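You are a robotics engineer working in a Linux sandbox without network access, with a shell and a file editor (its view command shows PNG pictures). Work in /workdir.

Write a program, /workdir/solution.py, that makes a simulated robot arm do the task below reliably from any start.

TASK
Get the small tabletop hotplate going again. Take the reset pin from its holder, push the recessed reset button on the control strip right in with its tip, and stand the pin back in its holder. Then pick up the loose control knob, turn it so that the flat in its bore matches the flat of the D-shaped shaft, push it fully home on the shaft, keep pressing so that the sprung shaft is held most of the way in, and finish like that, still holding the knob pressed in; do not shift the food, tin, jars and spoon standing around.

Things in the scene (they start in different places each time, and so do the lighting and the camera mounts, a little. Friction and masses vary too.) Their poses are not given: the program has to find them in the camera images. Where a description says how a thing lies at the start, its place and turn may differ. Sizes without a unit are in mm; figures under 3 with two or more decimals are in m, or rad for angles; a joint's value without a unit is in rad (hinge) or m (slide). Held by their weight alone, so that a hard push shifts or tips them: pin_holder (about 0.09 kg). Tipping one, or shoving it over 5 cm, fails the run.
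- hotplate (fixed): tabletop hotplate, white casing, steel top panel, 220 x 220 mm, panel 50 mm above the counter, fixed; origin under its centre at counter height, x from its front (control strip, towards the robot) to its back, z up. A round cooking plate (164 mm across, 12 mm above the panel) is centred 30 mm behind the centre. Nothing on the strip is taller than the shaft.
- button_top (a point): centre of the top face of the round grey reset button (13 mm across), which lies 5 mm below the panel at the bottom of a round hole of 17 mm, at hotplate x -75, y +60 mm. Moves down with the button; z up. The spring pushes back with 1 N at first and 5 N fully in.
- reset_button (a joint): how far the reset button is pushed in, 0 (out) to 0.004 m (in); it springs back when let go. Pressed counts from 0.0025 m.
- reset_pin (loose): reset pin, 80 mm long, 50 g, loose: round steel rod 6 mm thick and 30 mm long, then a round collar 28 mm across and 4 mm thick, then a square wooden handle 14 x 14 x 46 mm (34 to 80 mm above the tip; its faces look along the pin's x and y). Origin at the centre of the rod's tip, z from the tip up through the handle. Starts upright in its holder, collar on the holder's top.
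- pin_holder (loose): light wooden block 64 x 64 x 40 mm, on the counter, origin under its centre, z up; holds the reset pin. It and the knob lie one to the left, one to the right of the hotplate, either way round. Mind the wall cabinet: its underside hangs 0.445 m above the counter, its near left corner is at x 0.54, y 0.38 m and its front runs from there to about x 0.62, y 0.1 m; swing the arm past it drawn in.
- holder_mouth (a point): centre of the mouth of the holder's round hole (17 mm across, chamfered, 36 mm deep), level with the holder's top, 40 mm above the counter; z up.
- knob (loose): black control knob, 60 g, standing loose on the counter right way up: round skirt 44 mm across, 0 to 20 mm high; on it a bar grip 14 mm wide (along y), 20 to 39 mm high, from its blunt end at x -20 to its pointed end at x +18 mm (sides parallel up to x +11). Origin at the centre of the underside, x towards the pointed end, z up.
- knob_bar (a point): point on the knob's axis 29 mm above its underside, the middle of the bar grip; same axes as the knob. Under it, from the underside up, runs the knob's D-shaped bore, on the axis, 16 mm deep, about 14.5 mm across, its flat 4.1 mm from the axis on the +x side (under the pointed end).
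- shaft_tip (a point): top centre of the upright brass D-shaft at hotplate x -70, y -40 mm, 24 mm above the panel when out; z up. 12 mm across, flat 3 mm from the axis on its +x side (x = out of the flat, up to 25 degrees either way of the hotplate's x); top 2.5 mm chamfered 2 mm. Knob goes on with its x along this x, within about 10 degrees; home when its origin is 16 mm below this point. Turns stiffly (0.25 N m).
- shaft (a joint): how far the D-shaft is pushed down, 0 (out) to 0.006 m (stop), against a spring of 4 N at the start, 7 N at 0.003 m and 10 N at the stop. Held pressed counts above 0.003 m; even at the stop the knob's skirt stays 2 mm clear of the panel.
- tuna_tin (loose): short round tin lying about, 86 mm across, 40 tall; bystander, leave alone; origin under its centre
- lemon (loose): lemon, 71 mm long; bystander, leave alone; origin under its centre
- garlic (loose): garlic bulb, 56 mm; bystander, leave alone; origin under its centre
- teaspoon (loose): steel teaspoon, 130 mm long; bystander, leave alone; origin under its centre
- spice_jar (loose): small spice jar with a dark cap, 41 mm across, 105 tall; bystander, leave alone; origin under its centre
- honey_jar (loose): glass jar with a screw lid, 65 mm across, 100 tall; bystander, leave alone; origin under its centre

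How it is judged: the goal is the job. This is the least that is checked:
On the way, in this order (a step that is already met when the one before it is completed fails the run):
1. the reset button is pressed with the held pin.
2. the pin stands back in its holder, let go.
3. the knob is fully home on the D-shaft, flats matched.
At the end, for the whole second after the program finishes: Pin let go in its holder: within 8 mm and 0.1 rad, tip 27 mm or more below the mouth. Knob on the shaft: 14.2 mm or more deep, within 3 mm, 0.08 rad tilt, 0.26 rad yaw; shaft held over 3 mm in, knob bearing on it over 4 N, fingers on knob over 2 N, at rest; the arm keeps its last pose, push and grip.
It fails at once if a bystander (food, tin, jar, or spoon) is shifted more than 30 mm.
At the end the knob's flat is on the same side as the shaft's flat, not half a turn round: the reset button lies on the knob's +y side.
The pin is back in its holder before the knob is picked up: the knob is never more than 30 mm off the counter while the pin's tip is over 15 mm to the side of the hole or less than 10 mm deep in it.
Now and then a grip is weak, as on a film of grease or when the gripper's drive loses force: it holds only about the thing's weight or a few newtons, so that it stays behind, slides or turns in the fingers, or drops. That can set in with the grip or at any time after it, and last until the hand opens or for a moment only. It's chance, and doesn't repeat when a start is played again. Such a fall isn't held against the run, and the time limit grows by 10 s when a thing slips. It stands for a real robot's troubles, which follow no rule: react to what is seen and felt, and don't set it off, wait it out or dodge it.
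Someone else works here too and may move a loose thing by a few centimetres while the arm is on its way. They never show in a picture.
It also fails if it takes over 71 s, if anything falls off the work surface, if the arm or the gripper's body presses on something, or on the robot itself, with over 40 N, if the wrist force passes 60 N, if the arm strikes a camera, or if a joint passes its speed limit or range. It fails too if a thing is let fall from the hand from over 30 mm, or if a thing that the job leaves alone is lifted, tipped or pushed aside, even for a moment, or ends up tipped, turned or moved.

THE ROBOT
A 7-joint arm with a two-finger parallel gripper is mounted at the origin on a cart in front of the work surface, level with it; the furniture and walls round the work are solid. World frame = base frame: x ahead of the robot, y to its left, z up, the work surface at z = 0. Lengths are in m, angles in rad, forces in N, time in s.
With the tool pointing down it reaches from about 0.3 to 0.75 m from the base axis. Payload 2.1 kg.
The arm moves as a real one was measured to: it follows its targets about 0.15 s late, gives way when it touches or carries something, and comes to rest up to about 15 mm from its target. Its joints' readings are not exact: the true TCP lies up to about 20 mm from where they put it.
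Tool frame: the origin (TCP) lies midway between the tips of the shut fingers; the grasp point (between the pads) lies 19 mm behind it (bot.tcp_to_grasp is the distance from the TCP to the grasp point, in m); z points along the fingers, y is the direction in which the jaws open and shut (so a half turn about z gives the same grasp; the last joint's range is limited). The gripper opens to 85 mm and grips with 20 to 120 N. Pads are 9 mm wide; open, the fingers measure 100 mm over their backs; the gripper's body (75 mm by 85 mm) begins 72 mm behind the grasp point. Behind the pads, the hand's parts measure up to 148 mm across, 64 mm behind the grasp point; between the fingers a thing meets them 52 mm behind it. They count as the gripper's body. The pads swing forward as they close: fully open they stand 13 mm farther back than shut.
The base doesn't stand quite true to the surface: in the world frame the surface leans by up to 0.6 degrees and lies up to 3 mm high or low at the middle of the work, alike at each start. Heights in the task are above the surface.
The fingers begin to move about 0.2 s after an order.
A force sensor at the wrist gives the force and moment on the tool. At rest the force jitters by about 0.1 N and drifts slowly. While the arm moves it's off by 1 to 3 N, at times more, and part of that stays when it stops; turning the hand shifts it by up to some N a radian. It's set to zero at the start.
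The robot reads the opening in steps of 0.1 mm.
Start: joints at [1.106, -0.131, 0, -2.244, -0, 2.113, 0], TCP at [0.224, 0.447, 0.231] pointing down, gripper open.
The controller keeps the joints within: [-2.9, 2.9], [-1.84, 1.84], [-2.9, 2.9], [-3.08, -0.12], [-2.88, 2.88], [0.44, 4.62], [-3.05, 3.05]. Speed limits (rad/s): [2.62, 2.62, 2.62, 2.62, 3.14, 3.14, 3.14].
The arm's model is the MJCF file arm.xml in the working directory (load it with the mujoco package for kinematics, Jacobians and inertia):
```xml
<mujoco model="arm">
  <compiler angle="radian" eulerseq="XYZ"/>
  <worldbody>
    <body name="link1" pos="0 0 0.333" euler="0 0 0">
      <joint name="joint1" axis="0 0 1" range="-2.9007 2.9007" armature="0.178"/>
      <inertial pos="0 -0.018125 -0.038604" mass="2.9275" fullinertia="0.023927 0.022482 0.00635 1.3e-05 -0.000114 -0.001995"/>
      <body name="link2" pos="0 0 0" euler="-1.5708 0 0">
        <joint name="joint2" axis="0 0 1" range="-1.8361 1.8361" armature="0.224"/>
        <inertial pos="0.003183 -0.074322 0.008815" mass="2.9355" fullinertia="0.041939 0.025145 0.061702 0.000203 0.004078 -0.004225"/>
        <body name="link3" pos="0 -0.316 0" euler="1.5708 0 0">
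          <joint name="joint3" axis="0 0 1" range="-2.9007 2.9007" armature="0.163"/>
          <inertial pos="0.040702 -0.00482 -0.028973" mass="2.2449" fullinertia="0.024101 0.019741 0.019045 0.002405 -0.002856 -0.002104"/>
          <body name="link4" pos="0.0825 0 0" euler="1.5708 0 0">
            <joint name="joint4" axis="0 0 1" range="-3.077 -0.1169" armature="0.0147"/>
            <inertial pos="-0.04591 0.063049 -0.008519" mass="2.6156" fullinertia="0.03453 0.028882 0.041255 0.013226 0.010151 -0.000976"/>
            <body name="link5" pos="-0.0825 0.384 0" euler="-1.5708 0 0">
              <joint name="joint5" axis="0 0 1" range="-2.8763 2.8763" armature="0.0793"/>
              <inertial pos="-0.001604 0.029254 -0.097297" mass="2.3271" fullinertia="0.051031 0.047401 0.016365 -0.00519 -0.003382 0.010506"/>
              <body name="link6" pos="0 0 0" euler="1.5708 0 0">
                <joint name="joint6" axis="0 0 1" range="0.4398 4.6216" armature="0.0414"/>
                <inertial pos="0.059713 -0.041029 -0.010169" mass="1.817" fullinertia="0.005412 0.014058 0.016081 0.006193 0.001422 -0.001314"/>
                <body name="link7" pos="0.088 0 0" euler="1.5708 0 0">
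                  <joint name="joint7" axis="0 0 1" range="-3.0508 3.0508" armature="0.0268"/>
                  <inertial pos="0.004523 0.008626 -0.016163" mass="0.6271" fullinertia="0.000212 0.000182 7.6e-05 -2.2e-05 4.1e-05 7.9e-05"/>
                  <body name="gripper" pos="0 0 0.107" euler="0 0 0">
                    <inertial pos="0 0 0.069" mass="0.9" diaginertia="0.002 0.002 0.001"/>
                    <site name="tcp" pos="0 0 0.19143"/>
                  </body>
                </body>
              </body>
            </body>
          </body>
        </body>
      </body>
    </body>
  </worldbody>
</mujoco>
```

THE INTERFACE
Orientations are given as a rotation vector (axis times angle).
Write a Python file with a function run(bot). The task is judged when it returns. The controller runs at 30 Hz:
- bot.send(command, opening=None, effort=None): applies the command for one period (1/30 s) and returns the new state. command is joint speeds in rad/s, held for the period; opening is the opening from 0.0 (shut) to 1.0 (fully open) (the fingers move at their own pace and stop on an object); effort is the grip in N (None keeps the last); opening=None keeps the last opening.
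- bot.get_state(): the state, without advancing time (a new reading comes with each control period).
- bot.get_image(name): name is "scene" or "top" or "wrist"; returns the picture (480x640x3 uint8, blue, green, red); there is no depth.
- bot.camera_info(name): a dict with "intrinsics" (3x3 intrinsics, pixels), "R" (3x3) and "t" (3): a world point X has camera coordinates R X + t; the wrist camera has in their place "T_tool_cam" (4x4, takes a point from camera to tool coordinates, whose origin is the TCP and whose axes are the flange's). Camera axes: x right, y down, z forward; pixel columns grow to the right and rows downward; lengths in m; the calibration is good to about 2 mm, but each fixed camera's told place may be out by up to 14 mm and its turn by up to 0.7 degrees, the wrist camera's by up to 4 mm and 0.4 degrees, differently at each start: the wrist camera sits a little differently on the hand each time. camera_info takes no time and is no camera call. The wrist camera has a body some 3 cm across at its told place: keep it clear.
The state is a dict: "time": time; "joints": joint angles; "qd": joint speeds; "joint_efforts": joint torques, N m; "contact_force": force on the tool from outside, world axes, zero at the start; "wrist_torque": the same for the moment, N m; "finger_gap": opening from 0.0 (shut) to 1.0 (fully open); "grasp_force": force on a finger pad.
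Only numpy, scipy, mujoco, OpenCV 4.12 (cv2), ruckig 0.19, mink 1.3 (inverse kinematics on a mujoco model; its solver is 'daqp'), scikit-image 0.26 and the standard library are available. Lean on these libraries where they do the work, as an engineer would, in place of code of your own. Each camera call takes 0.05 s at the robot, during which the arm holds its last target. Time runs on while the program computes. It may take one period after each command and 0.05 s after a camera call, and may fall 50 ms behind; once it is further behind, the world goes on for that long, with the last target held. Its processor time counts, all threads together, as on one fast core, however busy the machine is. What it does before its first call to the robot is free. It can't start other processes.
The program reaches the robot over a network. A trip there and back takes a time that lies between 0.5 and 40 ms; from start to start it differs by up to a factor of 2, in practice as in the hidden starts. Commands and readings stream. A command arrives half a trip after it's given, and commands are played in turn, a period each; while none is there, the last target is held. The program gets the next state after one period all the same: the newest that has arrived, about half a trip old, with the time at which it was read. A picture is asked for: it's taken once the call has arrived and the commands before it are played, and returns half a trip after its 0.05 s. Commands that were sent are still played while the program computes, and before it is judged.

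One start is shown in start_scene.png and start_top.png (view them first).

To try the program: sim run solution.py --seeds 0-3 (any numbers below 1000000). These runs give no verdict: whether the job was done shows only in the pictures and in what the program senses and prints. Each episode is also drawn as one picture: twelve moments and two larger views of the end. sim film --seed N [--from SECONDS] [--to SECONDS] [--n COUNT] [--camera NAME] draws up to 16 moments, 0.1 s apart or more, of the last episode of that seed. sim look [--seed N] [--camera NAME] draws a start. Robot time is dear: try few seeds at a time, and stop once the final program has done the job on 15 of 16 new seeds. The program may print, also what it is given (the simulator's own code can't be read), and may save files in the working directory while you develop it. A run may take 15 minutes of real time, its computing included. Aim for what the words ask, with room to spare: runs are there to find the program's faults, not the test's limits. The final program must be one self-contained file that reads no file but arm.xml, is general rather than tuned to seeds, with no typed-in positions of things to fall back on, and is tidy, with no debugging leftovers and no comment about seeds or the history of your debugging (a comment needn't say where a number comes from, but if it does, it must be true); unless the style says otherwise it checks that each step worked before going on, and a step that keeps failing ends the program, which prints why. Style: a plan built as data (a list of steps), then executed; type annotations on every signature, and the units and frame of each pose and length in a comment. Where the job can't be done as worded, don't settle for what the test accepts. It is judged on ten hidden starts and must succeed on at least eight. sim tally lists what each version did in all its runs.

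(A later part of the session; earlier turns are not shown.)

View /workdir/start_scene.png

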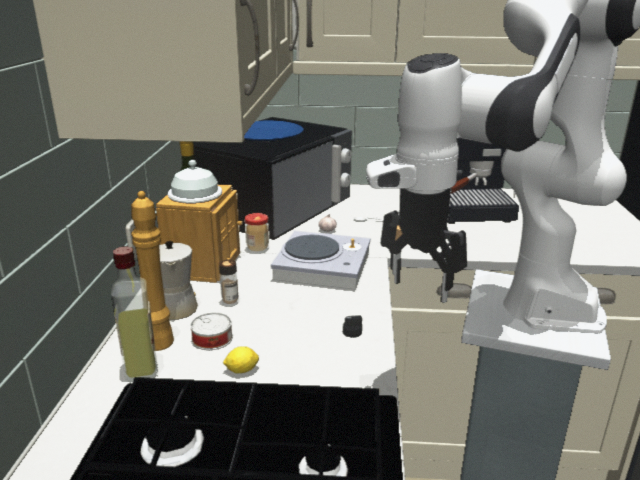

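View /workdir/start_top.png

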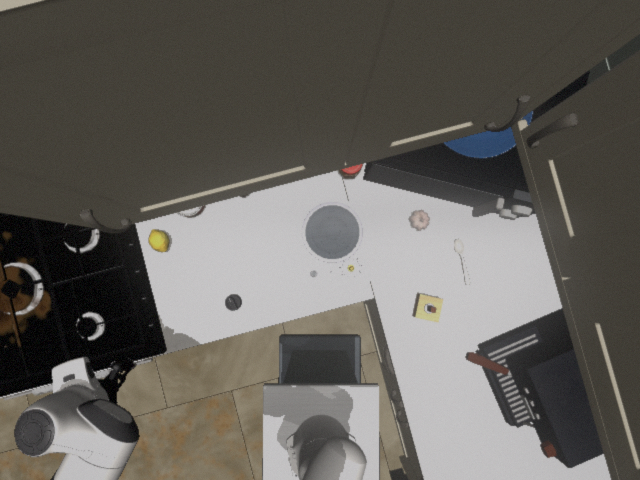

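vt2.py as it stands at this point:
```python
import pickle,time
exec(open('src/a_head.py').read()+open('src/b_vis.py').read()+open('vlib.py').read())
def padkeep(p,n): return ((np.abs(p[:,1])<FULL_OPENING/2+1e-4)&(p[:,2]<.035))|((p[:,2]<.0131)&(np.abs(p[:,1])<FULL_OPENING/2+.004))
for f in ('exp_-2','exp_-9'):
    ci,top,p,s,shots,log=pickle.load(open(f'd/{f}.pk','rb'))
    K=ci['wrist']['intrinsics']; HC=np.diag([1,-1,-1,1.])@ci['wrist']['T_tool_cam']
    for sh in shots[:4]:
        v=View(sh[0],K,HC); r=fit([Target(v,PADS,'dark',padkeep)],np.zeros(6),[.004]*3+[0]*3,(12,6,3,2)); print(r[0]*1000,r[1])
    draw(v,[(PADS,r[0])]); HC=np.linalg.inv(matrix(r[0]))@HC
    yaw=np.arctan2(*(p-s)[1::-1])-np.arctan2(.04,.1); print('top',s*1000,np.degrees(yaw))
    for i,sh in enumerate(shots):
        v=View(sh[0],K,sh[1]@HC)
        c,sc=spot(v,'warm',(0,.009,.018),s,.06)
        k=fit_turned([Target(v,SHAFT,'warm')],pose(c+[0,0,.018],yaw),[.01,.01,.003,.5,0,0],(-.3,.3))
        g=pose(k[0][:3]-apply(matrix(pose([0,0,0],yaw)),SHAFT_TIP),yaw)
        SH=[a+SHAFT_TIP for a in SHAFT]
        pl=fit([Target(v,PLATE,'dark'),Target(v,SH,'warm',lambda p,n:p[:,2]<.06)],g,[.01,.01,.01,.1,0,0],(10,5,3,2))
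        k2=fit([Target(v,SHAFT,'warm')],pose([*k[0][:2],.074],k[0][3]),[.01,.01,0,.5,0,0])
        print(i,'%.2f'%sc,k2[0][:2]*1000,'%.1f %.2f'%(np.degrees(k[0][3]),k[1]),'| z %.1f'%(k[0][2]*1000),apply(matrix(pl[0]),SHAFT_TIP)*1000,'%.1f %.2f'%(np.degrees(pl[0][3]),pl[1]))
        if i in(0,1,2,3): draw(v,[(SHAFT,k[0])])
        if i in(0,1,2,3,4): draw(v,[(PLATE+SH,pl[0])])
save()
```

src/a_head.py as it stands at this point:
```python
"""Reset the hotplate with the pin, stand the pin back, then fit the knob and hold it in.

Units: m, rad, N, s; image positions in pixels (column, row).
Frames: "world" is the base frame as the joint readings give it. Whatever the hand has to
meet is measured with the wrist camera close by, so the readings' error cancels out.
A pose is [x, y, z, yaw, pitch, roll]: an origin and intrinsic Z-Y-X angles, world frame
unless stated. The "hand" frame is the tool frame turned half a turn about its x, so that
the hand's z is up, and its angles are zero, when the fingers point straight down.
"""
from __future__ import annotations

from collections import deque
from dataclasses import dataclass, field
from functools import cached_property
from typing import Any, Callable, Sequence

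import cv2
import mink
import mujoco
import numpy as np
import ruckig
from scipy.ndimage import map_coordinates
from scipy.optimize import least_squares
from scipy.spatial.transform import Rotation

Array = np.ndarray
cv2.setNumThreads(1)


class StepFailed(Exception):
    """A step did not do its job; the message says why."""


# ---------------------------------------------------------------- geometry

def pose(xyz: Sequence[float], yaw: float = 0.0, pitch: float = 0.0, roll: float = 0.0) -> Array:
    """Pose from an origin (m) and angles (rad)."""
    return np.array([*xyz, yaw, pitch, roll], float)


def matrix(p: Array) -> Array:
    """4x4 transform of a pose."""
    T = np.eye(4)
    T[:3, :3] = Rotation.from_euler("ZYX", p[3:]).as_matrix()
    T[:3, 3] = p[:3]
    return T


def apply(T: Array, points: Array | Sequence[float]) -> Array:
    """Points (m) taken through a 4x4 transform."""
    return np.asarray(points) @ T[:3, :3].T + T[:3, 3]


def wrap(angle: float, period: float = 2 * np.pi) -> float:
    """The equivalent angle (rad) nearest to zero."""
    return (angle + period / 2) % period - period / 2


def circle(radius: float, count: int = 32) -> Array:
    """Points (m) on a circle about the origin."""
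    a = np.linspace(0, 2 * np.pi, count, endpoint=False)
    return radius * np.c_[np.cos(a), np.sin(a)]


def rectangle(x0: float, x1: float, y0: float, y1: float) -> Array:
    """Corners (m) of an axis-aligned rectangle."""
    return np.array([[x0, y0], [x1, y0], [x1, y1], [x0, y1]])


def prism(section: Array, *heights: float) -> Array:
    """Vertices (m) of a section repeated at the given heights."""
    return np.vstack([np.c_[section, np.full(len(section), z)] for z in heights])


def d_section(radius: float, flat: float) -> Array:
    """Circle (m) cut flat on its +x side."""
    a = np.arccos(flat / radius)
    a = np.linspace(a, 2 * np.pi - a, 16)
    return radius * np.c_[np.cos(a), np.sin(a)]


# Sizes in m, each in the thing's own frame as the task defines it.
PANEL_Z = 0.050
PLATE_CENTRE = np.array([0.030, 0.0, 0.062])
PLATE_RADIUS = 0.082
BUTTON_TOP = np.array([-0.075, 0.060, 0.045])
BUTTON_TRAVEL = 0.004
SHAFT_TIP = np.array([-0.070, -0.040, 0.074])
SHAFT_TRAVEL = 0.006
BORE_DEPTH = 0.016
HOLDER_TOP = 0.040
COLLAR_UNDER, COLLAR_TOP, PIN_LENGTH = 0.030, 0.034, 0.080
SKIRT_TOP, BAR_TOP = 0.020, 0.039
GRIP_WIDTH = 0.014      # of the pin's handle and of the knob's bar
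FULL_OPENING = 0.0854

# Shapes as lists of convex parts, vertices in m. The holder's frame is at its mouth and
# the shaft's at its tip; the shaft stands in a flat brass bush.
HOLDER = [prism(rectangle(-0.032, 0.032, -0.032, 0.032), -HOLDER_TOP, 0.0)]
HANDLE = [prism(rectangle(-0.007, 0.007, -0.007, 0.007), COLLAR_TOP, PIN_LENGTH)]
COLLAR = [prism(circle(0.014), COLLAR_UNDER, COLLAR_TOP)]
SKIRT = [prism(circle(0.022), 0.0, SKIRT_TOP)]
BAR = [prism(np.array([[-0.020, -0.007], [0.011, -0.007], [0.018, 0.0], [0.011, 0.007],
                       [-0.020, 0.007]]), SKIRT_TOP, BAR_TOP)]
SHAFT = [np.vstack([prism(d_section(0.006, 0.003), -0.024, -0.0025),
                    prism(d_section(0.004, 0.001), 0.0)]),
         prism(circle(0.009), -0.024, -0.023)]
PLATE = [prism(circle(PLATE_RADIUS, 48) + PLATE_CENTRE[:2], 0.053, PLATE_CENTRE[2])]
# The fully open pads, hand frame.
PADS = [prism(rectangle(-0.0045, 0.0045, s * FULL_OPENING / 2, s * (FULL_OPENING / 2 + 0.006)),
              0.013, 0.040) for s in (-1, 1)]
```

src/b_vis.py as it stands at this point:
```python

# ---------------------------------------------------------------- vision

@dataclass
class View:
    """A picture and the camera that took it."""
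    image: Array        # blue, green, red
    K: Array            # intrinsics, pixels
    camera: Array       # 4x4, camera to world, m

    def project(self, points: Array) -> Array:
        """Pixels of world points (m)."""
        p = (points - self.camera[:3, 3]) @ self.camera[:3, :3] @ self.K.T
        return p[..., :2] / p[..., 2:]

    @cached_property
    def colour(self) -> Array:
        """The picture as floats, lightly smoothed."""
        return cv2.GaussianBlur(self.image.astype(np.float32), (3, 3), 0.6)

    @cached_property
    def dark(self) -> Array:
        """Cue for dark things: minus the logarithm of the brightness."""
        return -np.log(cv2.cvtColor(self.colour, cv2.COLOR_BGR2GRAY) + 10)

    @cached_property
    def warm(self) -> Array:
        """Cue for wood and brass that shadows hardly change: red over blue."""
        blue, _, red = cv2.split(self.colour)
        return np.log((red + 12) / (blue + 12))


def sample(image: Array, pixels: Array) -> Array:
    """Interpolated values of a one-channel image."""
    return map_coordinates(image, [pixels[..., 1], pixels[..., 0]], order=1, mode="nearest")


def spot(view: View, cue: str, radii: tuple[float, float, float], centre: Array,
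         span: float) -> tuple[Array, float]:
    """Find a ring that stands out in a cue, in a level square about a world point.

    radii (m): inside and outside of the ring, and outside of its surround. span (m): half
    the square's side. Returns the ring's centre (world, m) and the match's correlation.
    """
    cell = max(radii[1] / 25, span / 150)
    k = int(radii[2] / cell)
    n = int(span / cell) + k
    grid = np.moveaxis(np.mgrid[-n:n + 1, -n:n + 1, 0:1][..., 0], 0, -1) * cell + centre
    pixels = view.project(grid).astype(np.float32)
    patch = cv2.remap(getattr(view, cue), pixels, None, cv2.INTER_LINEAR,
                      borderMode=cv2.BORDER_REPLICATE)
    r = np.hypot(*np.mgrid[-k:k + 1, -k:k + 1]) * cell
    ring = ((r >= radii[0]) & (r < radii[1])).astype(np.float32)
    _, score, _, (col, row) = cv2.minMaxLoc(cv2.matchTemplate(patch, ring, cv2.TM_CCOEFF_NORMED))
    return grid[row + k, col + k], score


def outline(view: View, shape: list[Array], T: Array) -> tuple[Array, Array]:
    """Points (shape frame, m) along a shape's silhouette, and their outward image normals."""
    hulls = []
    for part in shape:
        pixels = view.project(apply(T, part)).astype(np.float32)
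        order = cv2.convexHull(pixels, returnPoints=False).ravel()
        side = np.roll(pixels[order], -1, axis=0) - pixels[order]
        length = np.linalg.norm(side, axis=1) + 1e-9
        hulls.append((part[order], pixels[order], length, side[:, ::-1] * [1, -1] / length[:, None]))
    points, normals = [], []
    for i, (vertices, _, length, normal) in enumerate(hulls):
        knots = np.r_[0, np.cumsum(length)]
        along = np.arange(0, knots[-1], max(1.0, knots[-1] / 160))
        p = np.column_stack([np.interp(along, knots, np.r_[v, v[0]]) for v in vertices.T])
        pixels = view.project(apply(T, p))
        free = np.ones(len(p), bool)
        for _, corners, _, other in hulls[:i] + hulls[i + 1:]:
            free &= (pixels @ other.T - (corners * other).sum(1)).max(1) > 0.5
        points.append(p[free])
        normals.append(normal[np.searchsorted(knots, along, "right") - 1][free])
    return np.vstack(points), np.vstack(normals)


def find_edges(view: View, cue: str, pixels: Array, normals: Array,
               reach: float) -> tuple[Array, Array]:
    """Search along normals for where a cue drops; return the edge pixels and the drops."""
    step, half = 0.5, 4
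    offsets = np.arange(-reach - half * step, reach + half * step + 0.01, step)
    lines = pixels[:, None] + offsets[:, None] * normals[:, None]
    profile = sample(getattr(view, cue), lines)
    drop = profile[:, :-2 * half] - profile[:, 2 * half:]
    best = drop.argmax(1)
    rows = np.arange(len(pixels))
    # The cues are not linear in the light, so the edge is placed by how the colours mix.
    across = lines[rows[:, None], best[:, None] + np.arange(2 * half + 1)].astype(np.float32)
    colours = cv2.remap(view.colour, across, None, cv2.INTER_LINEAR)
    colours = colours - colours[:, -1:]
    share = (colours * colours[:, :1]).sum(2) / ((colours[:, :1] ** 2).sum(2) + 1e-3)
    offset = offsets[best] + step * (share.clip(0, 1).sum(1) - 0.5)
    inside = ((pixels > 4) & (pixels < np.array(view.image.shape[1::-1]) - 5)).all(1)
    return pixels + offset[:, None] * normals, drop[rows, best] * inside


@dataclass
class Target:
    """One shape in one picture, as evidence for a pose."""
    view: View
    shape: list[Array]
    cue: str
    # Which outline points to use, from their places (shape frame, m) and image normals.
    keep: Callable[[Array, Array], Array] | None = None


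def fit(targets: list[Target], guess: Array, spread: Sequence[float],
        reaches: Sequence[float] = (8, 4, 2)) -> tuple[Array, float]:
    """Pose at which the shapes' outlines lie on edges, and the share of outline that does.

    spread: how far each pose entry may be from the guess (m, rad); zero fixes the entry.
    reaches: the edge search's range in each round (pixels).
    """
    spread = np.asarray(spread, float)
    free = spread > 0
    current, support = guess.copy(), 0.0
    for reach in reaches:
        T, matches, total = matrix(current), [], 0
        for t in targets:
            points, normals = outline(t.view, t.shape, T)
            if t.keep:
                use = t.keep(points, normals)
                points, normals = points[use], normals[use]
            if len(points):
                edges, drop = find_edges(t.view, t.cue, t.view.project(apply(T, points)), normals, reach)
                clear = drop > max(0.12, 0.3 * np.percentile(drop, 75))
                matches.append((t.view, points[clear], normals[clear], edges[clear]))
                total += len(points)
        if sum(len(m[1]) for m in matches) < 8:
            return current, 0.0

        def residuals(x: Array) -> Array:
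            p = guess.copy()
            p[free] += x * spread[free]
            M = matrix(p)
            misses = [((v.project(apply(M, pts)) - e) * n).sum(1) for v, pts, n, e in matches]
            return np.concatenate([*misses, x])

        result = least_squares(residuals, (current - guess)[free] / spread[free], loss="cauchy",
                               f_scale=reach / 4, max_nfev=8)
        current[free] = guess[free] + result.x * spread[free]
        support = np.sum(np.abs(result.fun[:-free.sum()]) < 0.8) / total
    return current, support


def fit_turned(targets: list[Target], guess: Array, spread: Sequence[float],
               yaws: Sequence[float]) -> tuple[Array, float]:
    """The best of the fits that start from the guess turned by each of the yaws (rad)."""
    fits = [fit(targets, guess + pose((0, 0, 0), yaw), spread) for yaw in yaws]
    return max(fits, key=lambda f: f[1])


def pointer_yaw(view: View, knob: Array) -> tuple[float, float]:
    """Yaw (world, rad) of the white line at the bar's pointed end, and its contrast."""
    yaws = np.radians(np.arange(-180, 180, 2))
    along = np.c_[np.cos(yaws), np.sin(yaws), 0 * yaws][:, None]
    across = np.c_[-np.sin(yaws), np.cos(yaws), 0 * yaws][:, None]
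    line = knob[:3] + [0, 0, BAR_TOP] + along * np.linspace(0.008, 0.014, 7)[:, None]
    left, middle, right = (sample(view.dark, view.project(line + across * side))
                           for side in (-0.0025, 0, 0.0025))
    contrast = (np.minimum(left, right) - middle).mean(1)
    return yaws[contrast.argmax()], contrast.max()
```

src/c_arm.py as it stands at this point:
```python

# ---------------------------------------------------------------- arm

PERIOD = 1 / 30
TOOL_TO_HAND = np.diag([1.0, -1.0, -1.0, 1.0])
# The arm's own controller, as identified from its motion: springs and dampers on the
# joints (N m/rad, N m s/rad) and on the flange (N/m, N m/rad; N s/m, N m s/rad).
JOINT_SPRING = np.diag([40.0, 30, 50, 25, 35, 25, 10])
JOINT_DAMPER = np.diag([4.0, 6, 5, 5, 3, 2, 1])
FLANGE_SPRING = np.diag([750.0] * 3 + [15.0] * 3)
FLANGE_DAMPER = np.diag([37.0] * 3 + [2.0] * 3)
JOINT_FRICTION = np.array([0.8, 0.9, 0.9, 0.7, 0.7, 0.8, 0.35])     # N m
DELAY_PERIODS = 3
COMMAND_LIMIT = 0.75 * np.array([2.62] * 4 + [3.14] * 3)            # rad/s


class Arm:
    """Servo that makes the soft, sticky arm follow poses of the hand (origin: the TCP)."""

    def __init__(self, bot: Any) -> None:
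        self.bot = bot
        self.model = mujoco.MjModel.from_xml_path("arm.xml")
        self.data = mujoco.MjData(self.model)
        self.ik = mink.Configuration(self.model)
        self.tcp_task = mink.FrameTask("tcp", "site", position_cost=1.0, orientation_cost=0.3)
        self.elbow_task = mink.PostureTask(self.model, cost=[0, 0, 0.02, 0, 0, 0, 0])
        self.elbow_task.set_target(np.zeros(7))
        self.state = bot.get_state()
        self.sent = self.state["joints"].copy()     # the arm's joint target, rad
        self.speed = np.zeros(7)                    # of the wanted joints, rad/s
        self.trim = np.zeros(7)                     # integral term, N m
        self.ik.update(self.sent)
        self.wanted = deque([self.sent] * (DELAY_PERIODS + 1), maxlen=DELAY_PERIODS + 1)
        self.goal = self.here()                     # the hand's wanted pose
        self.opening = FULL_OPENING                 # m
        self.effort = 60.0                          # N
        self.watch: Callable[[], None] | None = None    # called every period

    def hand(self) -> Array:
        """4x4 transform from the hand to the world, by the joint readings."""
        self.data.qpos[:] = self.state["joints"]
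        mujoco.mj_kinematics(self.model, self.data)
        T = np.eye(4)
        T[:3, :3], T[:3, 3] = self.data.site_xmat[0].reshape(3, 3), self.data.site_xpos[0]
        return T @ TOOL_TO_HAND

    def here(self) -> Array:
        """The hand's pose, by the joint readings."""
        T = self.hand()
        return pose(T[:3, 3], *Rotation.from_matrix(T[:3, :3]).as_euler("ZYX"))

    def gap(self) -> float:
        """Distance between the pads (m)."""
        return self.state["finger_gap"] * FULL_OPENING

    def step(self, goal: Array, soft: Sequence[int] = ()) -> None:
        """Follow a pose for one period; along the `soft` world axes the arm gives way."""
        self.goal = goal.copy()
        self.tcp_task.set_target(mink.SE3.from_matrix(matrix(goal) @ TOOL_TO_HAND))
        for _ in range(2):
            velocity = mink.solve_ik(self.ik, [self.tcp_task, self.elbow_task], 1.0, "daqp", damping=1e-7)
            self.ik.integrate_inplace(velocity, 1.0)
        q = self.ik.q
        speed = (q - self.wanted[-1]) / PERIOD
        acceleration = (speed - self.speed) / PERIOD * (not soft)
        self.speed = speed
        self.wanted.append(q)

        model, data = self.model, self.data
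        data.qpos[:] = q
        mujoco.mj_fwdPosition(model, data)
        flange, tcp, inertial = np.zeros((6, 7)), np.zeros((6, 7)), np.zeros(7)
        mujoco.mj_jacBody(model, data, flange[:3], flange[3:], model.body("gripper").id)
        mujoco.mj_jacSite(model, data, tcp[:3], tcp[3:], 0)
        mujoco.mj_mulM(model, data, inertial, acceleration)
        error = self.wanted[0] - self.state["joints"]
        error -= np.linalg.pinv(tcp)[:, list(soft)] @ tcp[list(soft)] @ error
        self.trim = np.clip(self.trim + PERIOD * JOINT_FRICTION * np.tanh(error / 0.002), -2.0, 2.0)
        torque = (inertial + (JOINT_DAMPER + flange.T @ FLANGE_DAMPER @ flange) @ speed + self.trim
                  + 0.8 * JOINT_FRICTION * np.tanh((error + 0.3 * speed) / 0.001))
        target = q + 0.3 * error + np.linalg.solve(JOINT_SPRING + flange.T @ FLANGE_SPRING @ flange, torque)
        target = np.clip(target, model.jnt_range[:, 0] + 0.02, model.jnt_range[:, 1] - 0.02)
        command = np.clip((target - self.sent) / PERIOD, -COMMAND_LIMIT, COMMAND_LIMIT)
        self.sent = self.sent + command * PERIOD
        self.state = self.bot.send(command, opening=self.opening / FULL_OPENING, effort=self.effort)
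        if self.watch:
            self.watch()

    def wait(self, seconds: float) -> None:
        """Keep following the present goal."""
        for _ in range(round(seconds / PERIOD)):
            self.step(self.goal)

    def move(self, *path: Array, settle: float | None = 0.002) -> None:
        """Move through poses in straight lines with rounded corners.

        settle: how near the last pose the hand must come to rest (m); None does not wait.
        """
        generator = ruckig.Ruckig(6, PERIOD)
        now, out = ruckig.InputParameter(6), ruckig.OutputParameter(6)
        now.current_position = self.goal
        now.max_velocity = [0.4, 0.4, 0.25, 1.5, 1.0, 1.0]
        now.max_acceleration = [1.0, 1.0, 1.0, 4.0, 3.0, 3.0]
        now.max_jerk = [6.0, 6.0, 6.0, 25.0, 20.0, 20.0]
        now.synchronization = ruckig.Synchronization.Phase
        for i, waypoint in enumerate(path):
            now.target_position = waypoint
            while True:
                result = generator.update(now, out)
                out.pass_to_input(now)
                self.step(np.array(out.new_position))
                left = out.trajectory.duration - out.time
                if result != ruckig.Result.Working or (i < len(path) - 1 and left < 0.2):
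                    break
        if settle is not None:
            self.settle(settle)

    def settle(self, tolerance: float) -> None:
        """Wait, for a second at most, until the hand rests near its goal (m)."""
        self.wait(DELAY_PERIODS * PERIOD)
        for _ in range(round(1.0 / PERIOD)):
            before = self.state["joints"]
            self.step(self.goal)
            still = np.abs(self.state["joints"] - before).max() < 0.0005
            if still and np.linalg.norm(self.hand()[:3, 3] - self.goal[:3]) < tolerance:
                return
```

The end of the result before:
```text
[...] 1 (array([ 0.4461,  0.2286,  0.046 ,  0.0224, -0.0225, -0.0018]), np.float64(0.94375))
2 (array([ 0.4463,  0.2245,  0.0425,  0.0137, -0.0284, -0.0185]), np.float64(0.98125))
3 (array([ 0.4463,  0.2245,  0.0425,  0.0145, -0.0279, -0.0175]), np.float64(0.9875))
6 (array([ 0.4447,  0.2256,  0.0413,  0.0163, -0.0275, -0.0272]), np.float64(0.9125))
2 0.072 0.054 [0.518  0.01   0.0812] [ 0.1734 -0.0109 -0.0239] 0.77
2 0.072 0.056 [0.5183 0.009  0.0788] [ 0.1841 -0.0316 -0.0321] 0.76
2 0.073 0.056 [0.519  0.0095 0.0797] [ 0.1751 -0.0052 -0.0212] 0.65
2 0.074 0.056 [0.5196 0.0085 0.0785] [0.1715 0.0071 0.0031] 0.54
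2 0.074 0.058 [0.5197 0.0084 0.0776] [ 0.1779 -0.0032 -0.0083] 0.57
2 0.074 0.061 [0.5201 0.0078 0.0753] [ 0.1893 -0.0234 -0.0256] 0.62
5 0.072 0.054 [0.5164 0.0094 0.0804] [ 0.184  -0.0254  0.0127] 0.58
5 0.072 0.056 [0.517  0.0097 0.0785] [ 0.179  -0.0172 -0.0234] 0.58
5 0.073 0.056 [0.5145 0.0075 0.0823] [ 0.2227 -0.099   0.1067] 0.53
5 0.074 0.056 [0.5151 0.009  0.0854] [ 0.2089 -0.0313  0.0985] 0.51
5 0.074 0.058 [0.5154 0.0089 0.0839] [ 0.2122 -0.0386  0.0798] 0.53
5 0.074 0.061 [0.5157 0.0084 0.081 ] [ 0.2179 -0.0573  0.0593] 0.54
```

```bash
cd /workdir; python - <<'E'
import re
a=open('src/a_head.py').read()
a=a.replace("PLATE_RADIUS = 0.082\n","PLATE_RADIUS = 0.072     # of the cooking plate's dark part, inside its steel rim\n")
a=a.replace("PLATE_CENTRE[:2], 0.053,","PLATE_CENTRE[:2], 0.056,")
a+='''
def hand_shape(gap: float) -> list[Array]:
    """Convex parts (hand frame, m) that cover what the hand hides at a gap (m) between the pads."""
    half, tip = gap / 2, 0.013 * (gap / FULL_OPENING) ** 2
    parts = [prism(rectangle(-0.003, 0.003, -0.08, 0.08), 0.082, 0.12)]
    for s in (-1, 1):
        parts.append(prism(rectangle(-0.006, 0.006, s * (half - 0.001), s * (half + 0.009)),
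                           tip - 0.001, tip + 0.04))
        parts.append(np.vstack([
            prism(rectangle(-0.008, 0.008, s * (half + 0.002), s * (half + 0.018)), tip + 0.02),
            prism(rectangle(-0.015, 0.015, s * 0.012, s * (half / 2 + 0.07)), 0.08)]))
    return parts

'''
open('src/a_head.py','w').write(a)
b=open('src/b_vis.py').read()
b=b.replace('''    camera: Array       # 4x4, camera to world, m
''','''    camera: Array       # 4x4, camera to world, m
    hiding: Sequence[Array] = ()    # convex parts (world, m) that block the view
''')
b=b.replace('''    @cached_property
    def colour(''','''    @cached_property
    def clear(self) -> Array:
        """1 where the picture shows the scene, 0 at its border and where it is blocked."""
        mask = np.zeros(self.image.shape[:2], np.uint8)
        mask[4:-4, 4:-4] = 1
        for part in self.hiding:
            cv2.fillConvexPoly(mask, cv2.convexHull(self.project(part).astype(np.int32)), 0)
        return mask

    @cached_property
    def colour(''')
b=b.replace('''    inside = ((pixels > 4) & (pixels < np.array(view.image.shape[1::-1]) - 5)).all(1)
    return pixels + offset[:, None] * normals, drop[rows, best] * inside''','''    return pixels + offset[:, None] * normals, drop[rows, best]''')
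b=b.replace('''            if t.keep:
                use = t.keep(points, normals)
                points, normals = points[use], normals[use]
            if len(points):
                edges, drop = find_edges(t.view, t.cue, t.view.project(apply(T, points)), normals, reach)
''','''            pixels = t.view.project(apply(T, points))
            use = (sample(t.view.clear, pixels) > 0) & t.keep(points)
            points, normals = points[use], normals[use]
            if len(points):
                edges, drop = find_edges(t.view, t.cue, pixels[use], normals, reach)
''')
b=b.replace('''    # Which outline points to use, from their places (shape frame, m) and image normals.
    keep: Callable[[Array, Array], Array] | None = None''','''    # Which outline points to use, from their places (shape frame, m).
    keep: Callable[[Array], Array | bool] = lambda points: True''')
open('src/b_vis.py','w').write(b)
c=open('src/c_arm.py').read()
c=c.replace('''        self.goal = self.here()  ''','''        # Turn that the readings' error leaves out of the hand's orientation: a rotation
        # vector (rad) in a frame that follows the hand round the base.
        self.lean = np.zeros(3)
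        self.goal = self.here()  ''')
c=c.replace('''        T[:3, :3], T[:3, 3] = self.data.site_xmat[0].reshape(3, 3), self.data.site_xpos[0]
        return T @ TOOL_TO_HAND
''','''        T[:3, 3] = self.data.site_xpos[0]
        T[:3, :3] = self.lean_at(T[:3, 3]) @ self.data.site_xmat[0].reshape(3, 3)
        return T @ TOOL_TO_HAND

    def lean_at(self, xyz: Array) -> Array:
        """Rotation matrix (world) from the hand's read to its true orientation at a place (m)."""
        return Rotation.from_rotvec(bearing(xyz).apply(self.lean)).as_matrix()
''')
c=c.replace('''        self.tcp_task.set_target(mink.SE3.from_matrix(matrix(goal) @ TOOL_TO_HAND))
''','''        tool = matrix(goal) @ TOOL_TO_HAND
        tool[:3, :3] = self.lean_at(goal).T @ tool[:3, :3]
        self.tcp_task.set_target(mink.SE3.from_matrix(tool))
''')
c=c.replace('''class Arm:''','''def bearing(xyz: Array) -> Rotation:
    """Turn about the base's axis that faces a world point (m)."""
    return Rotation.from_euler("z", np.arctan2(xyz[1], xyz[0]))


class Arm:''')
c+='''    def force(self) -> Array:
        """Wrist force (world, N), averaged over a tenth of a second."""
        readings = []
        for _ in range(3):
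            self.step(self.goal)
            readings.append(self.state["contact_force"])
        return np.mean(readings, axis=0)

    def push(self, force: float, lowest: float, zero: Array, speed: float = 0.03,
             give_way: bool = False) -> bool:
        """Move down until the hand is borne up with a force (N); False if it reaches `lowest` first.

        lowest: TCP height (world, m). zero: the wrist force out of contact (world, N).
        speed: m/s. give_way: once in contact, let sideways forces guide the hand.
        """
        goal, soft, borne = self.goal.copy(), [2], 0
        while borne < 2:
            felt = self.state["contact_force"] - zero
            height = self.hand()[2, 3]
            if height < lowest or goal[2] < height - 0.035:
                return False
            borne = borne + 1 if felt[2] > force else 0
            goal[2] -= PERIOD * speed * np.clip((force - felt[2]) / 4 + 0.25, 0, 1)
            if give_way and felt[2] > 2.0:
                soft = [0, 1, 2]
            if len(soft) == 3:
                sideways = felt[:2] - np.clip(felt[:2], -0.7, 0.7)
                goal[:2] += PERIOD * np.clip(0.003 * sideways, -0.012, 0.012)
            self.step(goal, soft)
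        return True

    def hold(self, seconds: float) -> None:
        """Keep the joint targets as they are, and with them any push."""
        for _ in range(round(seconds / PERIOD)):
            self.send(np.zeros(7))

    def relax(self, rise: float = 0.0) -> None:
        """End a push: make the present place, raised by `rise` (m), the goal."""
        goal = pose(self.hand()[:3, 3] + [0, 0, rise], *self.goal[3:])
        self.wanted.extend([self.solve(goal)] * len(self.wanted))
        self.speed = np.zeros(7)
        self.step(goal)

    def fingers(self, opening: float) -> float:
        """Open or shut to a gap (m) and wait until the fingers stop; return the gap (m)."""
        self.opening = opening
        self.wait(0.27)
        while True:
            before = self.gap()
            self.wait(2 * PERIOD)
            if abs(self.gap() - before) < 0.0003:
                return self.gap()

'''
c=c.replace('''    def step(self, goal: Array, soft: Sequence[int] = ()) -> None:
        """Follow a pose for one period; along the `soft` world axes the arm gives way."""
        self.goal = goal.copy()
''','''    def solve(self, goal: Array) -> Array:
        """Joints (rad) for a hand pose close to the one last solved."""
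''').replace('''        q = self.ik.q
''','''        return self.ik.q

    def send(self, command: Array) -> None:
        """Play joint speeds (rad/s) for one period."""
        self.sent = self.sent + command * PERIOD
        self.state = self.bot.send(command, opening=self.opening / FULL_OPENING, effort=self.effort)
        if self.watch:
            self.watch()

    def step(self, goal: Array, soft: Sequence[int] = ()) -> None:
        """Follow a pose for one period; along the `soft` world axes the arm gives way."""
        self.goal = goal.copy()
        q = self.solve(goal)
''').replace('''        command = np.clip((target - self.sent) / PERIOD, -COMMAND_LIMIT, COMMAND_LIMIT)
        self.sent = self.sent + command * PERIOD
        self.state = self.bot.send(command, opening=self.opening / FULL_OPENING, effort=self.effort)
        if self.watch:
            self.watch()
''','''        self.send(np.clip((target - self.sent) / PERIOD, -COMMAND_LIMIT, COMMAND_LIMIT))
''')
open('src/c_arm.py','w').write(c)
E
cat > src/d_job.py <<'E'

# ---------------------------------------------------------------- the job

UP = np.array([0.0, 0.0, 1.0])
CABINET_CORNER = np.array([0.54, 0.38])         # world, m
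CABINET_NORMAL = np.array([-0.961, -0.275])     # out of its front
CABINET_MARGIN = 0.075                          # of the TCP from that front, m
LOOK_HEIGHT = 0.125         # TCP above the counter when travelling and looking, m
APPROACH_GAP = 0.044        # fingers on the way down to a grip, m
TOUCH_GAP = 0.020           # fingers when feeling for the collar or the skirt, m
BUTTON_FORCE = 8.0          # N; the button is fully in at 5
SHAFT_FORCE = 13.0          # N; the shaft is at its stop at 10
GOOD_FIT = 0.5              # share of a thing's outline that must lie on edges


def drawn_in(p: Array) -> Array:
    """A pose moved, if need be, so that the wrist clears the wall cabinet."""
    room = (p[:2] - CABINET_CORNER) @ CABINET_NORMAL
    return p + pose((*(max(0.0, CABINET_MARGIN - room) * CABINET_NORMAL), 0))


def require(condition: bool, reason: str) -> None:
    """Fail the present step unless a check holds."""
    if not condition:
        raise StepFailed(reason)


class Job:
    """The steps of the task, and what is known of the scene (world frame, m, rad)."""

    def __init__(self, bot: Any) -> None:
        self.bot = bot
        self.arm = Arm(bot)
        wrist = bot.camera_info("wrist")
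        self.K = np.array(wrist["intrinsics"])
        self.camera = TOOL_TO_HAND @ np.array(wrist["T_tool_cam"])     # camera to hand
        self.hotplate = np.zeros(6)     # pose
        self.shaft_yaw = 0.0
        self.holder = np.zeros(6)       # pose of its mouth
        self.knob = np.zeros(6)         # pose, when last seen standing
        self.held = np.zeros(6)         # pose of the pin or the knob in the hand frame
        self.held_seen = np.zeros(6)    # the same as it looked just after the grip

    # -- seeing

    def look(self) -> View:
        """Wrist picture in the world frame."""
        image = self.bot.get_image("wrist")
        self.arm.state = self.bot.get_state()
        hand = self.arm.hand()
        return View(image, self.K, hand @ self.camera,
                    [apply(hand, part) for part in hand_shape(self.arm.gap())])

    def in_hand(self, view: View, masked: bool = False) -> View:
        """A wrist picture in the hand frame; masked: leave out what the hand hides."""
        return View(view.image, self.K, self.camera, hand_shape(self.arm.gap()) if masked else ())

    def look_from_top(self) -> View:
        """Picture from the fixed camera above."""
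        info = self.bot.camera_info("top")
        T = np.eye(4)
        T[:3, :3], T[:3, 3] = info["R"], info["t"]
        return View(self.bot.get_image("top"), np.array(info["intrinsics"]), np.linalg.inv(T))

    def on_hotplate(self, point: Array) -> Array:
        """World place (m) of a point given in the hotplate's frame."""
        return apply(matrix(self.hotplate), point)

    def see_holder(self, view: View) -> Array:
        """Find the holder near where it was; return its mouth's pose."""
        centre, _ = spot(view, "warm", (0.012, 0.034, 0.046), self.holder[:3], 0.075)
        holder, support = fit_turned([Target(view, HOLDER, "warm")], pose(centre, self.holder[3]),
                                     (0.01, 0.01, 0.008, 0.5, 0, 0), (0, -0.52, 0.52))
        require(support > GOOD_FIT, "the holder is not in sight")
        self.holder = holder
        return holder

    def see_pin(self, view: View) -> Array:
        """Find the pin standing in the holder; return its pose."""
        guess = pose(self.see_holder(view)[:3] - COLLAR_UNDER * UP, self.holder[3])
        pin, support = fit_turned([Target(view, HANDLE, "dark")], guess,
                                  (0.004, 0.004, 0, 0.5, 0, 0), (0, -0.52, 0.52))
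        require(support > GOOD_FIT, "the pin does not stand in the holder")
        return pin

    def see_knob(self, view: View) -> Array:
        """Find the knob standing near where it was; return its pose."""
        middle = 0.012 * UP
        centre, _ = spot(view, "dark", (0, 0.023, 0.036), self.knob[:3] + middle, 0.075)
        spread = (0.01, 0.01, 0.008, 0, 0, 0)
        knob, _ = fit([Target(view, SKIRT, "dark")], pose(centre - middle), spread)
        knob[3], contrast = pointer_yaw(view, knob)
        knob, support = fit([Target(view, SKIRT + BAR, "dark")], knob, spread, (3, 2))
        require(support > GOOD_FIT and contrast > 0.25, "no upright knob is in sight")
        knob[3], _ = pointer_yaw(view, knob)
        self.knob = knob
        return knob

    def see_shaft(self, view: View, span: float = 0.015) -> Array:
        """Find the shaft within a span (m) of where it should be; return its tip's pose."""
        middle = 0.018 * UP
        centre, _ = spot(view, "warm", (0, 0.009, 0.018), self.on_hotplate(SHAFT_TIP) - middle, span)
        shaft, support = fit_turned([Target(view, SHAFT, "warm")], pose(centre + middle, self.hotplate[3]),
                                    (0.01, 0.01, 0, 0.5, 0, 0), (-0.3, 0.3))
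        require(support > GOOD_FIT, "the shaft is not in sight")
        self.hotplate[:3] += shaft[:3] - self.on_hotplate(SHAFT_TIP)
        return shaft

    def see_held_pin(self, view: View) -> tuple[Array, float]:
        """Pose (hand frame) of the held pin, from the foot of its handle, and the fit's support."""
        foot = Target(self.in_hand(view), HANDLE, "dark",
                      lambda p: (p[:, 2] < COLLAR_TOP + 1e-4) & (np.abs(p[:, 1]) < 0.006))
        return fit([foot], self.held, (0, 0, 0.01, 0, 0, 0))

    def see_held_knob(self, view: View) -> tuple[Array, float]:
        """Pose (hand frame) of the held knob, from its skirt, and the fit's support."""
        return fit([Target(self.in_hand(view, masked=True), SKIRT, "dark")], self.held,
                   (0.005, 0.003, 0.001, 0, 0, 0))

    # -- handling

    def holding_at(self, xyz: Array, yaw: float) -> Array:
        """Hand pose of a given yaw (rad) that puts the held thing's origin at a world point (m)."""
        return pose(xyz - apply(matrix(pose((0, 0, 0), yaw)), self.held[:3]), yaw)

    def grip(self, see: Callable[[View], Array], choose_yaw: Callable[[Array], float],
             ledge: float, top: float) -> None:
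        """Grip an upright thing with the fingertips on the ledge round its 14 mm grip.

        see finds its pose, choose_yaw gives the hand's yaw (rad) for that pose; ledge and top
        are heights above its origin (m).
        """
        arm = self.arm
        thing = see(self.look())
        yaw = choose_yaw(thing)
        for _ in range(4):
            arm.move(pose(thing[:3] + (top + 0.012) * UP, yaw))
            before, thing = thing, see(self.look())
            if np.linalg.norm((thing - before)[:2]) < 0.008:
                break
        arm.opening = APPROACH_GAP
        yaw += wrap(thing[3] - yaw, np.pi / 2)
        ledge_z = thing[2] + ledge
        arm.move(pose(thing[:3] + (top + 0.004) * UP, yaw), settle=None)
        zero = arm.force()
        require(not arm.push(5.0, ledge_z + 0.018, zero, speed=0.06), "the fingers met something on the way down")
        arm.relax()
        arm.fingers(TOUCH_GAP)
        require(arm.push(2.5, ledge_z - 0.010, arm.force(), speed=0.02), "the fingertips found nothing to rest on")
        touched = arm.hand()[2, 3]
        arm.relax(0.0005)
        gap = arm.fingers(0.0)
        require(abs(gap - GRIP_WIDTH) < 0.0025, f"the fingers closed to {gap * 1000:.1f} mm")
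        self.held = pose(apply(np.linalg.inv(arm.hand()), [*thing[:2], touched - ledge]))
        self.held[1] = 0.0

    def rise(self, height: float) -> Array:
        """Pose straight above the hand, with the TCP a height (m) above the counter."""
        return pose((*self.arm.goal[:2], self.hotplate[2] + height), self.arm.goal[3])

    # -- steps

    def locate(self) -> None:
        """Rough places of the hotplate, the holder and the knob, from above."""
        view = self.look_from_top()
        plate, _ = spot(view, "dark", (0, PLATE_RADIUS, 0.090), np.array([0.5, 0.0, PLATE_CENTRE[2]]), 0.22)
        lever = SHAFT_TIP - PLATE_CENTRE
        shaft, _ = spot(view, "warm", (0, 0.009, 0.018), plate + lever * [1, 1, 0], 0.045)
        yaw = wrap(np.arctan2(*(shaft - plate)[1::-1]) - np.arctan2(*lever[1::-1]))
        require(abs(np.linalg.norm((shaft - plate)[:2]) - np.linalg.norm(lever[:2])) < 0.012,
                "the hotplate is not in sight")
        self.hotplate = pose(plate - apply(matrix(pose((0, 0, 0), yaw)), PLATE_CENTRE), yaw)
        layouts = []
        for side in (-1, 1):
            holder, a = spot(view, "warm", (0.016, 0.035, 0.046), np.array([0.4, side * 0.27, HOLDER_TOP]), 0.17)
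            knob, b = spot(view, "dark", (0, 0.022, 0.040), np.array([0.4, -side * 0.27, SKIRT_TOP]), 0.17)
            layouts.append((a + b, holder, knob))
        _, holder, knob = max(layouts, key=lambda layout: layout[0])
        self.holder, self.knob = pose(holder), pose(knob - SKIRT_TOP * UP)

    def survey(self) -> None:
        """Calibrate the wrist camera on the pads, then measure the hotplate and the shaft's flat."""
        arm, rough = self.arm, self.hotplate.copy()
        arm.move(pose(self.on_hotplate(SHAFT_TIP) + [-0.01, 0, 0.06]))
        view = self.look()
        edges = Target(self.in_hand(view), PADS, "dark", lambda p: (
            (np.abs(p[:, 1]) < FULL_OPENING / 2 + np.where(p[:, 2] < 0.0131, 0.004, 1e-4)) & (p[:, 2] < 0.035)))
        offset, support = fit([edges], np.zeros(6), (0.004, 0.004, 0.004, 0, 0, 0), (12, 6, 3, 2))
        require(support > GOOD_FIT, "the pads are not where the camera's calibration puts them")
        self.camera = np.linalg.inv(matrix(offset)) @ self.camera
        shaft = self.see_shaft(view, span=0.07)

        arm.move(drawn_in(pose(shaft[:3] + [0.03, 0.035, 0.07])))
        view = self.look()
        self.see_shaft(view)
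        bush = Target(view, [part + SHAFT_TIP for part in SHAFT], "warm", lambda p: p[:, 2] < 0.06)
        plate = Target(view, PLATE, "dark")
        level, _ = fit([plate, bush], self.hotplate, (0.01, 0.01, 0.01, 0.05, 0, 0), (8, 5))
        seen, support = fit([plate, bush], level, (0.01, 0.01, 0.01, 0.05, 0.03, 0.03), (4, 3, 2))
        require(support > GOOD_FIT, "the cooking plate is not in sight")
        # The hotplate is level, so its seeming tilt is the error of the hand's orientation.
        tcp = arm.hand()[:3, 3]
        turn = Rotation.align_vectors([UP], [matrix(seen)[:3, 2]])[0]
        arm.lean = arm.lean + bearing(tcp).inv().apply(turn.as_rotvec())
        self.hotplate = pose(tcp + turn.apply(seen[:3] - tcp), seen[3])

        arm.move(pose(self.on_hotplate(SHAFT_TIP) + [-0.025, 0, 0.025]))
        self.shaft_yaw = self.see_shaft(self.look())[3]
        shift = pose((self.hotplate - rough)[:3])
        self.holder, self.knob = self.holder + shift, self.knob + shift

    def take_pin(self) -> None:
        """Grip the pin by its handle."""
        arm = self.arm
        arm.opening = FULL_OPENING
        arm.move(self.rise(LOOK_HEIGHT), drawn_in(pose(self.holder[:3] + (LOOK_HEIGHT - HOLDER_TOP + 0.01) * UP)))
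        self.grip(self.see_pin, lambda pin: wrap(pin[3], np.pi / 2), COLLAR_TOP, PIN_LENGTH)
        self.held_seen, _ = self.see_held_pin(self.look())

    def check_pin(self, view: View) -> None:
        """Fail if the pin has moved in the fingers."""
        seen, support = self.see_held_pin(view)
        require(support > GOOD_FIT and abs(seen[2] - self.held_seen[2]) < 0.002, "the pin slipped")

    def press_button(self) -> None:
        """Carry the pin to the reset button and push it in to its stop."""
        arm, yaw = self.arm, self.arm.goal[3]
        over = self.holding_at(self.on_hotplate(BUTTON_TOP), yaw)
        over[2] = self.rise(LOOK_HEIGHT)[2]
        arm.move(self.rise(LOOK_HEIGHT), over)
        view = self.look()
        self.check_pin(view)
        self.see_shaft(view)
        button = self.on_hotplate(BUTTON_TOP)
        arm.move(self.holding_at(button + 0.013 * UP, yaw))
        stop = self.holding_at(button - BUTTON_TRAVEL * UP, yaw)[2]
        pushed = arm.push(BUTTON_FORCE, stop - 0.008, arm.force(), speed=0.025)
        arm.hold(0.3)
        short = arm.hand()[2, 3] - stop
        print(f"button {pushed} {short * 1000:.1f} mm")
        arm.relax()
        require(pushed and short < 0.0045, "the pin did not go down into the button's hole")

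    def return_pin(self) -> None:
        """Stand the pin in its holder and let go."""
        arm, yaw = self.arm, self.arm.goal[3]
        over = self.holding_at(self.holder[:3], yaw)
        over[2] = self.rise(LOOK_HEIGHT)[2]
        arm.move(self.rise(LOOK_HEIGHT), over)
        for _ in range(4):
            before, view = self.holder, self.look()
            self.check_pin(view)
            arm.move(self.holding_at(self.see_holder(view)[:3] + 0.012 * UP, yaw))
            if np.linalg.norm((self.holder - before)[:2]) < 0.003 and _:
                break
        seated = self.holding_at(self.holder[:3] - COLLAR_UNDER * UP, yaw)[2]
        zero = arm.force()
        arm.push(3.0, seated + 0.014, zero, speed=0.05)
        arm.push(3.0, seated - 0.008, zero, speed=0.025)
        short = arm.hand()[2, 3] - seated
        print(f"holder {short * 1000:.1f} mm")
        arm.relax()
        require(abs(short) < 0.007, "the pin did not go into the holder")
        arm.fingers(APPROACH_GAP)
        arm.opening = FULL_OPENING
        arm.move(self.rise(LOOK_HEIGHT), settle=0.004)
        self.see_pin(self.look())

    def take_knob(self) -> None:
        """Grip the knob by its bar."""
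        arm = self.arm
        arm.opening = FULL_OPENING
        arm.move(self.rise(LOOK_HEIGHT), drawn_in(pose(self.knob[:3] + 0.1 * UP)))
        self.grip(self.see_knob, lambda knob: knob[3], SKIRT_TOP, BAR_TOP)
        self.held_seen, _ = self.see_held_knob(self.look())

    def fit_knob(self) -> None:
        """Push the knob home on the shaft and keep the shaft pressed in."""
        arm, yaw = self.arm, self.shaft_yaw
        beyond = apply(matrix(pose((0, 0, 0), yaw)), [0.026, 0, 0.012])
        over = self.holding_at(self.on_hotplate(SHAFT_TIP) + beyond, yaw)
        arm.move(self.rise(over[2] - self.hotplate[2] + 0.005), over)
        view = self.look()
        seen, support = self.see_held_knob(view)
        require(support > GOOD_FIT and np.linalg.norm(seen - self.held_seen) < 0.002, "the knob slipped")
        self.held[:2] = seen[:2]
        tip = self.see_shaft(view)[:3]
        arm.move(self.holding_at(tip + 0.007 * UP, yaw), settle=0.001)
        home = self.holding_at(tip - (BORE_DEPTH + SHAFT_TRAVEL) * UP, yaw)[2]
        zero = arm.force()
        pushed = arm.push(SHAFT_FORCE, home - 0.008, zero, speed=0.02, give_way=True)
        arm.hold(0.5)
        short = arm.hand()[2, 3] - home
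        print(f"knob {pushed} {short * 1000:.1f} mm", arm.state["contact_force"] - zero)
        require(pushed and short < 0.005, "the knob did not go home")


def run(bot: Any) -> None:
    job = Job(bot)
    for s in (job.locate, job.survey, job.take_pin, job.press_button, job.return_pin, job.take_knob, job.fit_knob):
        s()
        print(s.__name__, round(job.arm.state["time"], 1))
E
cat > src/z_dbg.py <<'E'

import pickle, traceback, sys
np.set_printoptions(precision=1,suppress=True,linewidth=200)
LOG=[]; FITS=[]; SHOTS=[]; JOB=[]
_send=Arm.send
def send_(self,c):
    w=self.watch; self.watch=None; _send(self,c); self.watch=w
    LOG.append((self.goal,self.hand(),self.state,self.opening))
    if w: w()
Arm.send=send_
def wrapfit(fn):
    def f(targets,*a,**k):
        r=fn(targets,*a,**k); who=sys._getframe(1).f_code.co_name
        if who not in('fit_turned','<listcomp>'): FITS.append((who,JOB[0].arm.state['time'],[(t.view.image,t.view.K,t.view.camera,t.view.hiding,t.shape) for t in targets],r[0].copy(),r[1]))
        return r
    return f
fit=wrapfit(fit); fit_turned=wrapfit(fit_turned)
_init=Job.__init__
def init_(self,bot): _init(self,bot); JOB.append(self)
Job.__init__=init_
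for nm in ('look','look_from_top'):
    def mk(o):
        def l(self):
            v=o(self); SHOTS.append((self.arm.state['time'],v.image,v.K,v.camera,v.hiding,self.arm.hand(),self.arm.gap())); return v
        return l
    setattr(Job,nm,mk(getattr(Job,nm)))
_run=run
def run(bot):
    try: _run(bot)
    except Exception: traceback.print_exc(file=sys.stdout,limit=-2)
    j=JOB[0]; tag='%05d'%(abs(bot.camera_info('top')['t'][0])*1e7%1e5)
    print('tag',tag,'lean',j.arm.lean*1000,'hotplate',j.hotplate[:4]*1000,'shaft %.0f knob'%np.degrees(j.shaft_yaw),j.knob[:3]*1000,'%.0f'%np.degrees(j.knob[3]),'holder',j.holder[:3]*1000)
    pickle.dump((LOG,FITS,SHOTS),open(f'd/r{tag}.pk','wb'))
E
cat > mk.sh <<'E'
cat src/a_head.py src/b_vis.py src/c_arm.py src/d_job.py > solution.py; cat solution.py src/z_dbg.py > dbg.py
E
cat > show.py <<'E'
import pickle,sys
from solution import *
exec(open('vlib.py').read())
LOG,FITS,SHOTS=pickle.load(open(f'd/r{sys.argv[1]}.pk','rb'))
for who,t,ts,p,s in FITS:
    print('%5.1f %-14s'%(t,who),p[:3]*1000,np.degrees(p[3:]),'%.2f'%s)
    v=View(*ts[0][:4]); v2=View(v.image.copy(),v.K,v.camera)
    cs,_=cv2.findContours(v.clear,cv2.RETR_LIST,cv2.CHAIN_APPROX_NONE); cv2.drawContours(v2.image,cs,-1,(160,0,0),1)
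    draw(v2,[(sum([a[4] for a in ts],[]),p)],'%.1f %s %.2f'%(t,who,s))
tiles[:]=[cv2.resize(a,(240,240),interpolation=cv2.INTER_AREA) for a in tiles]
save(6)
E
cat > lg.py <<'E'
import pickle,sys,numpy as np
np.set_printoptions(precision=1,suppress=True,linewidth=200)
LOG,FITS,SHOTS=pickle.load(open(f'd/r{sys.argv[1]}.pk','rb'))
a,b,k=float(sys.argv[2]),float(sys.argv[3]),int(sys.argv[4])
for g,H,s,o in [l for l in LOG if a<=l[2]['time']<=b][::k]: print('%.2f'%s['time'],H[:3,3]*1000,(g[:3]-H[:3,3])*1000,'F',s['contact_force'],'gap %.1f gf %.0f'%(s['finger_gap']*85.4,s['grasp_force']))
E
sh mk.sh; sim run dbg.py --seeds 1
```

```text
seed 1: ran (27.24 s, 0.2 s of it while the program computed)
  peaks (forces smoothed over 0.04 s; joint_speed as a share of its limit): {'wrist_N': 8.37, 'joint_speed': 0.42}
  printed:
    locate 0.0
    survey 3.8
    take_pin 9.7
    button True 2.4 mm
    press_button 14.5
    holder 1.4 mm
    return_pin 20.3
    Traceback (most recent call last):
      File "/workdir/dbg.py", line 656, in grip
        require(abs(gap - GRIP_WIDTH) < 0.0025, f"the fingers closed to {gap * 1000:.1f} mm")
        ~~~~~~~^^^^^^^^^^^^^^^^^^^^^^^^^^^^^^^^^^^^^^^^^^^^^^^^^^^^^^^^^^^^^^^^^^^^^^^^^^^^^^
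      File "/workdir/dbg.py", line 528, in require
        raise StepFailed(reason)
    program.StepFailed: the fingers closed to 11.0 mm
    tag 13625 lean [28.1 17.3  0. ] hotplate [578.6  63.7   4.9 170.9] shaft 8 knob [ 446.  -286.3    0.8] -14 holder [444.  230.3  46.8]
seed 1 drawn, picture: /workdir/pics/film_6_1.png
1 run
```

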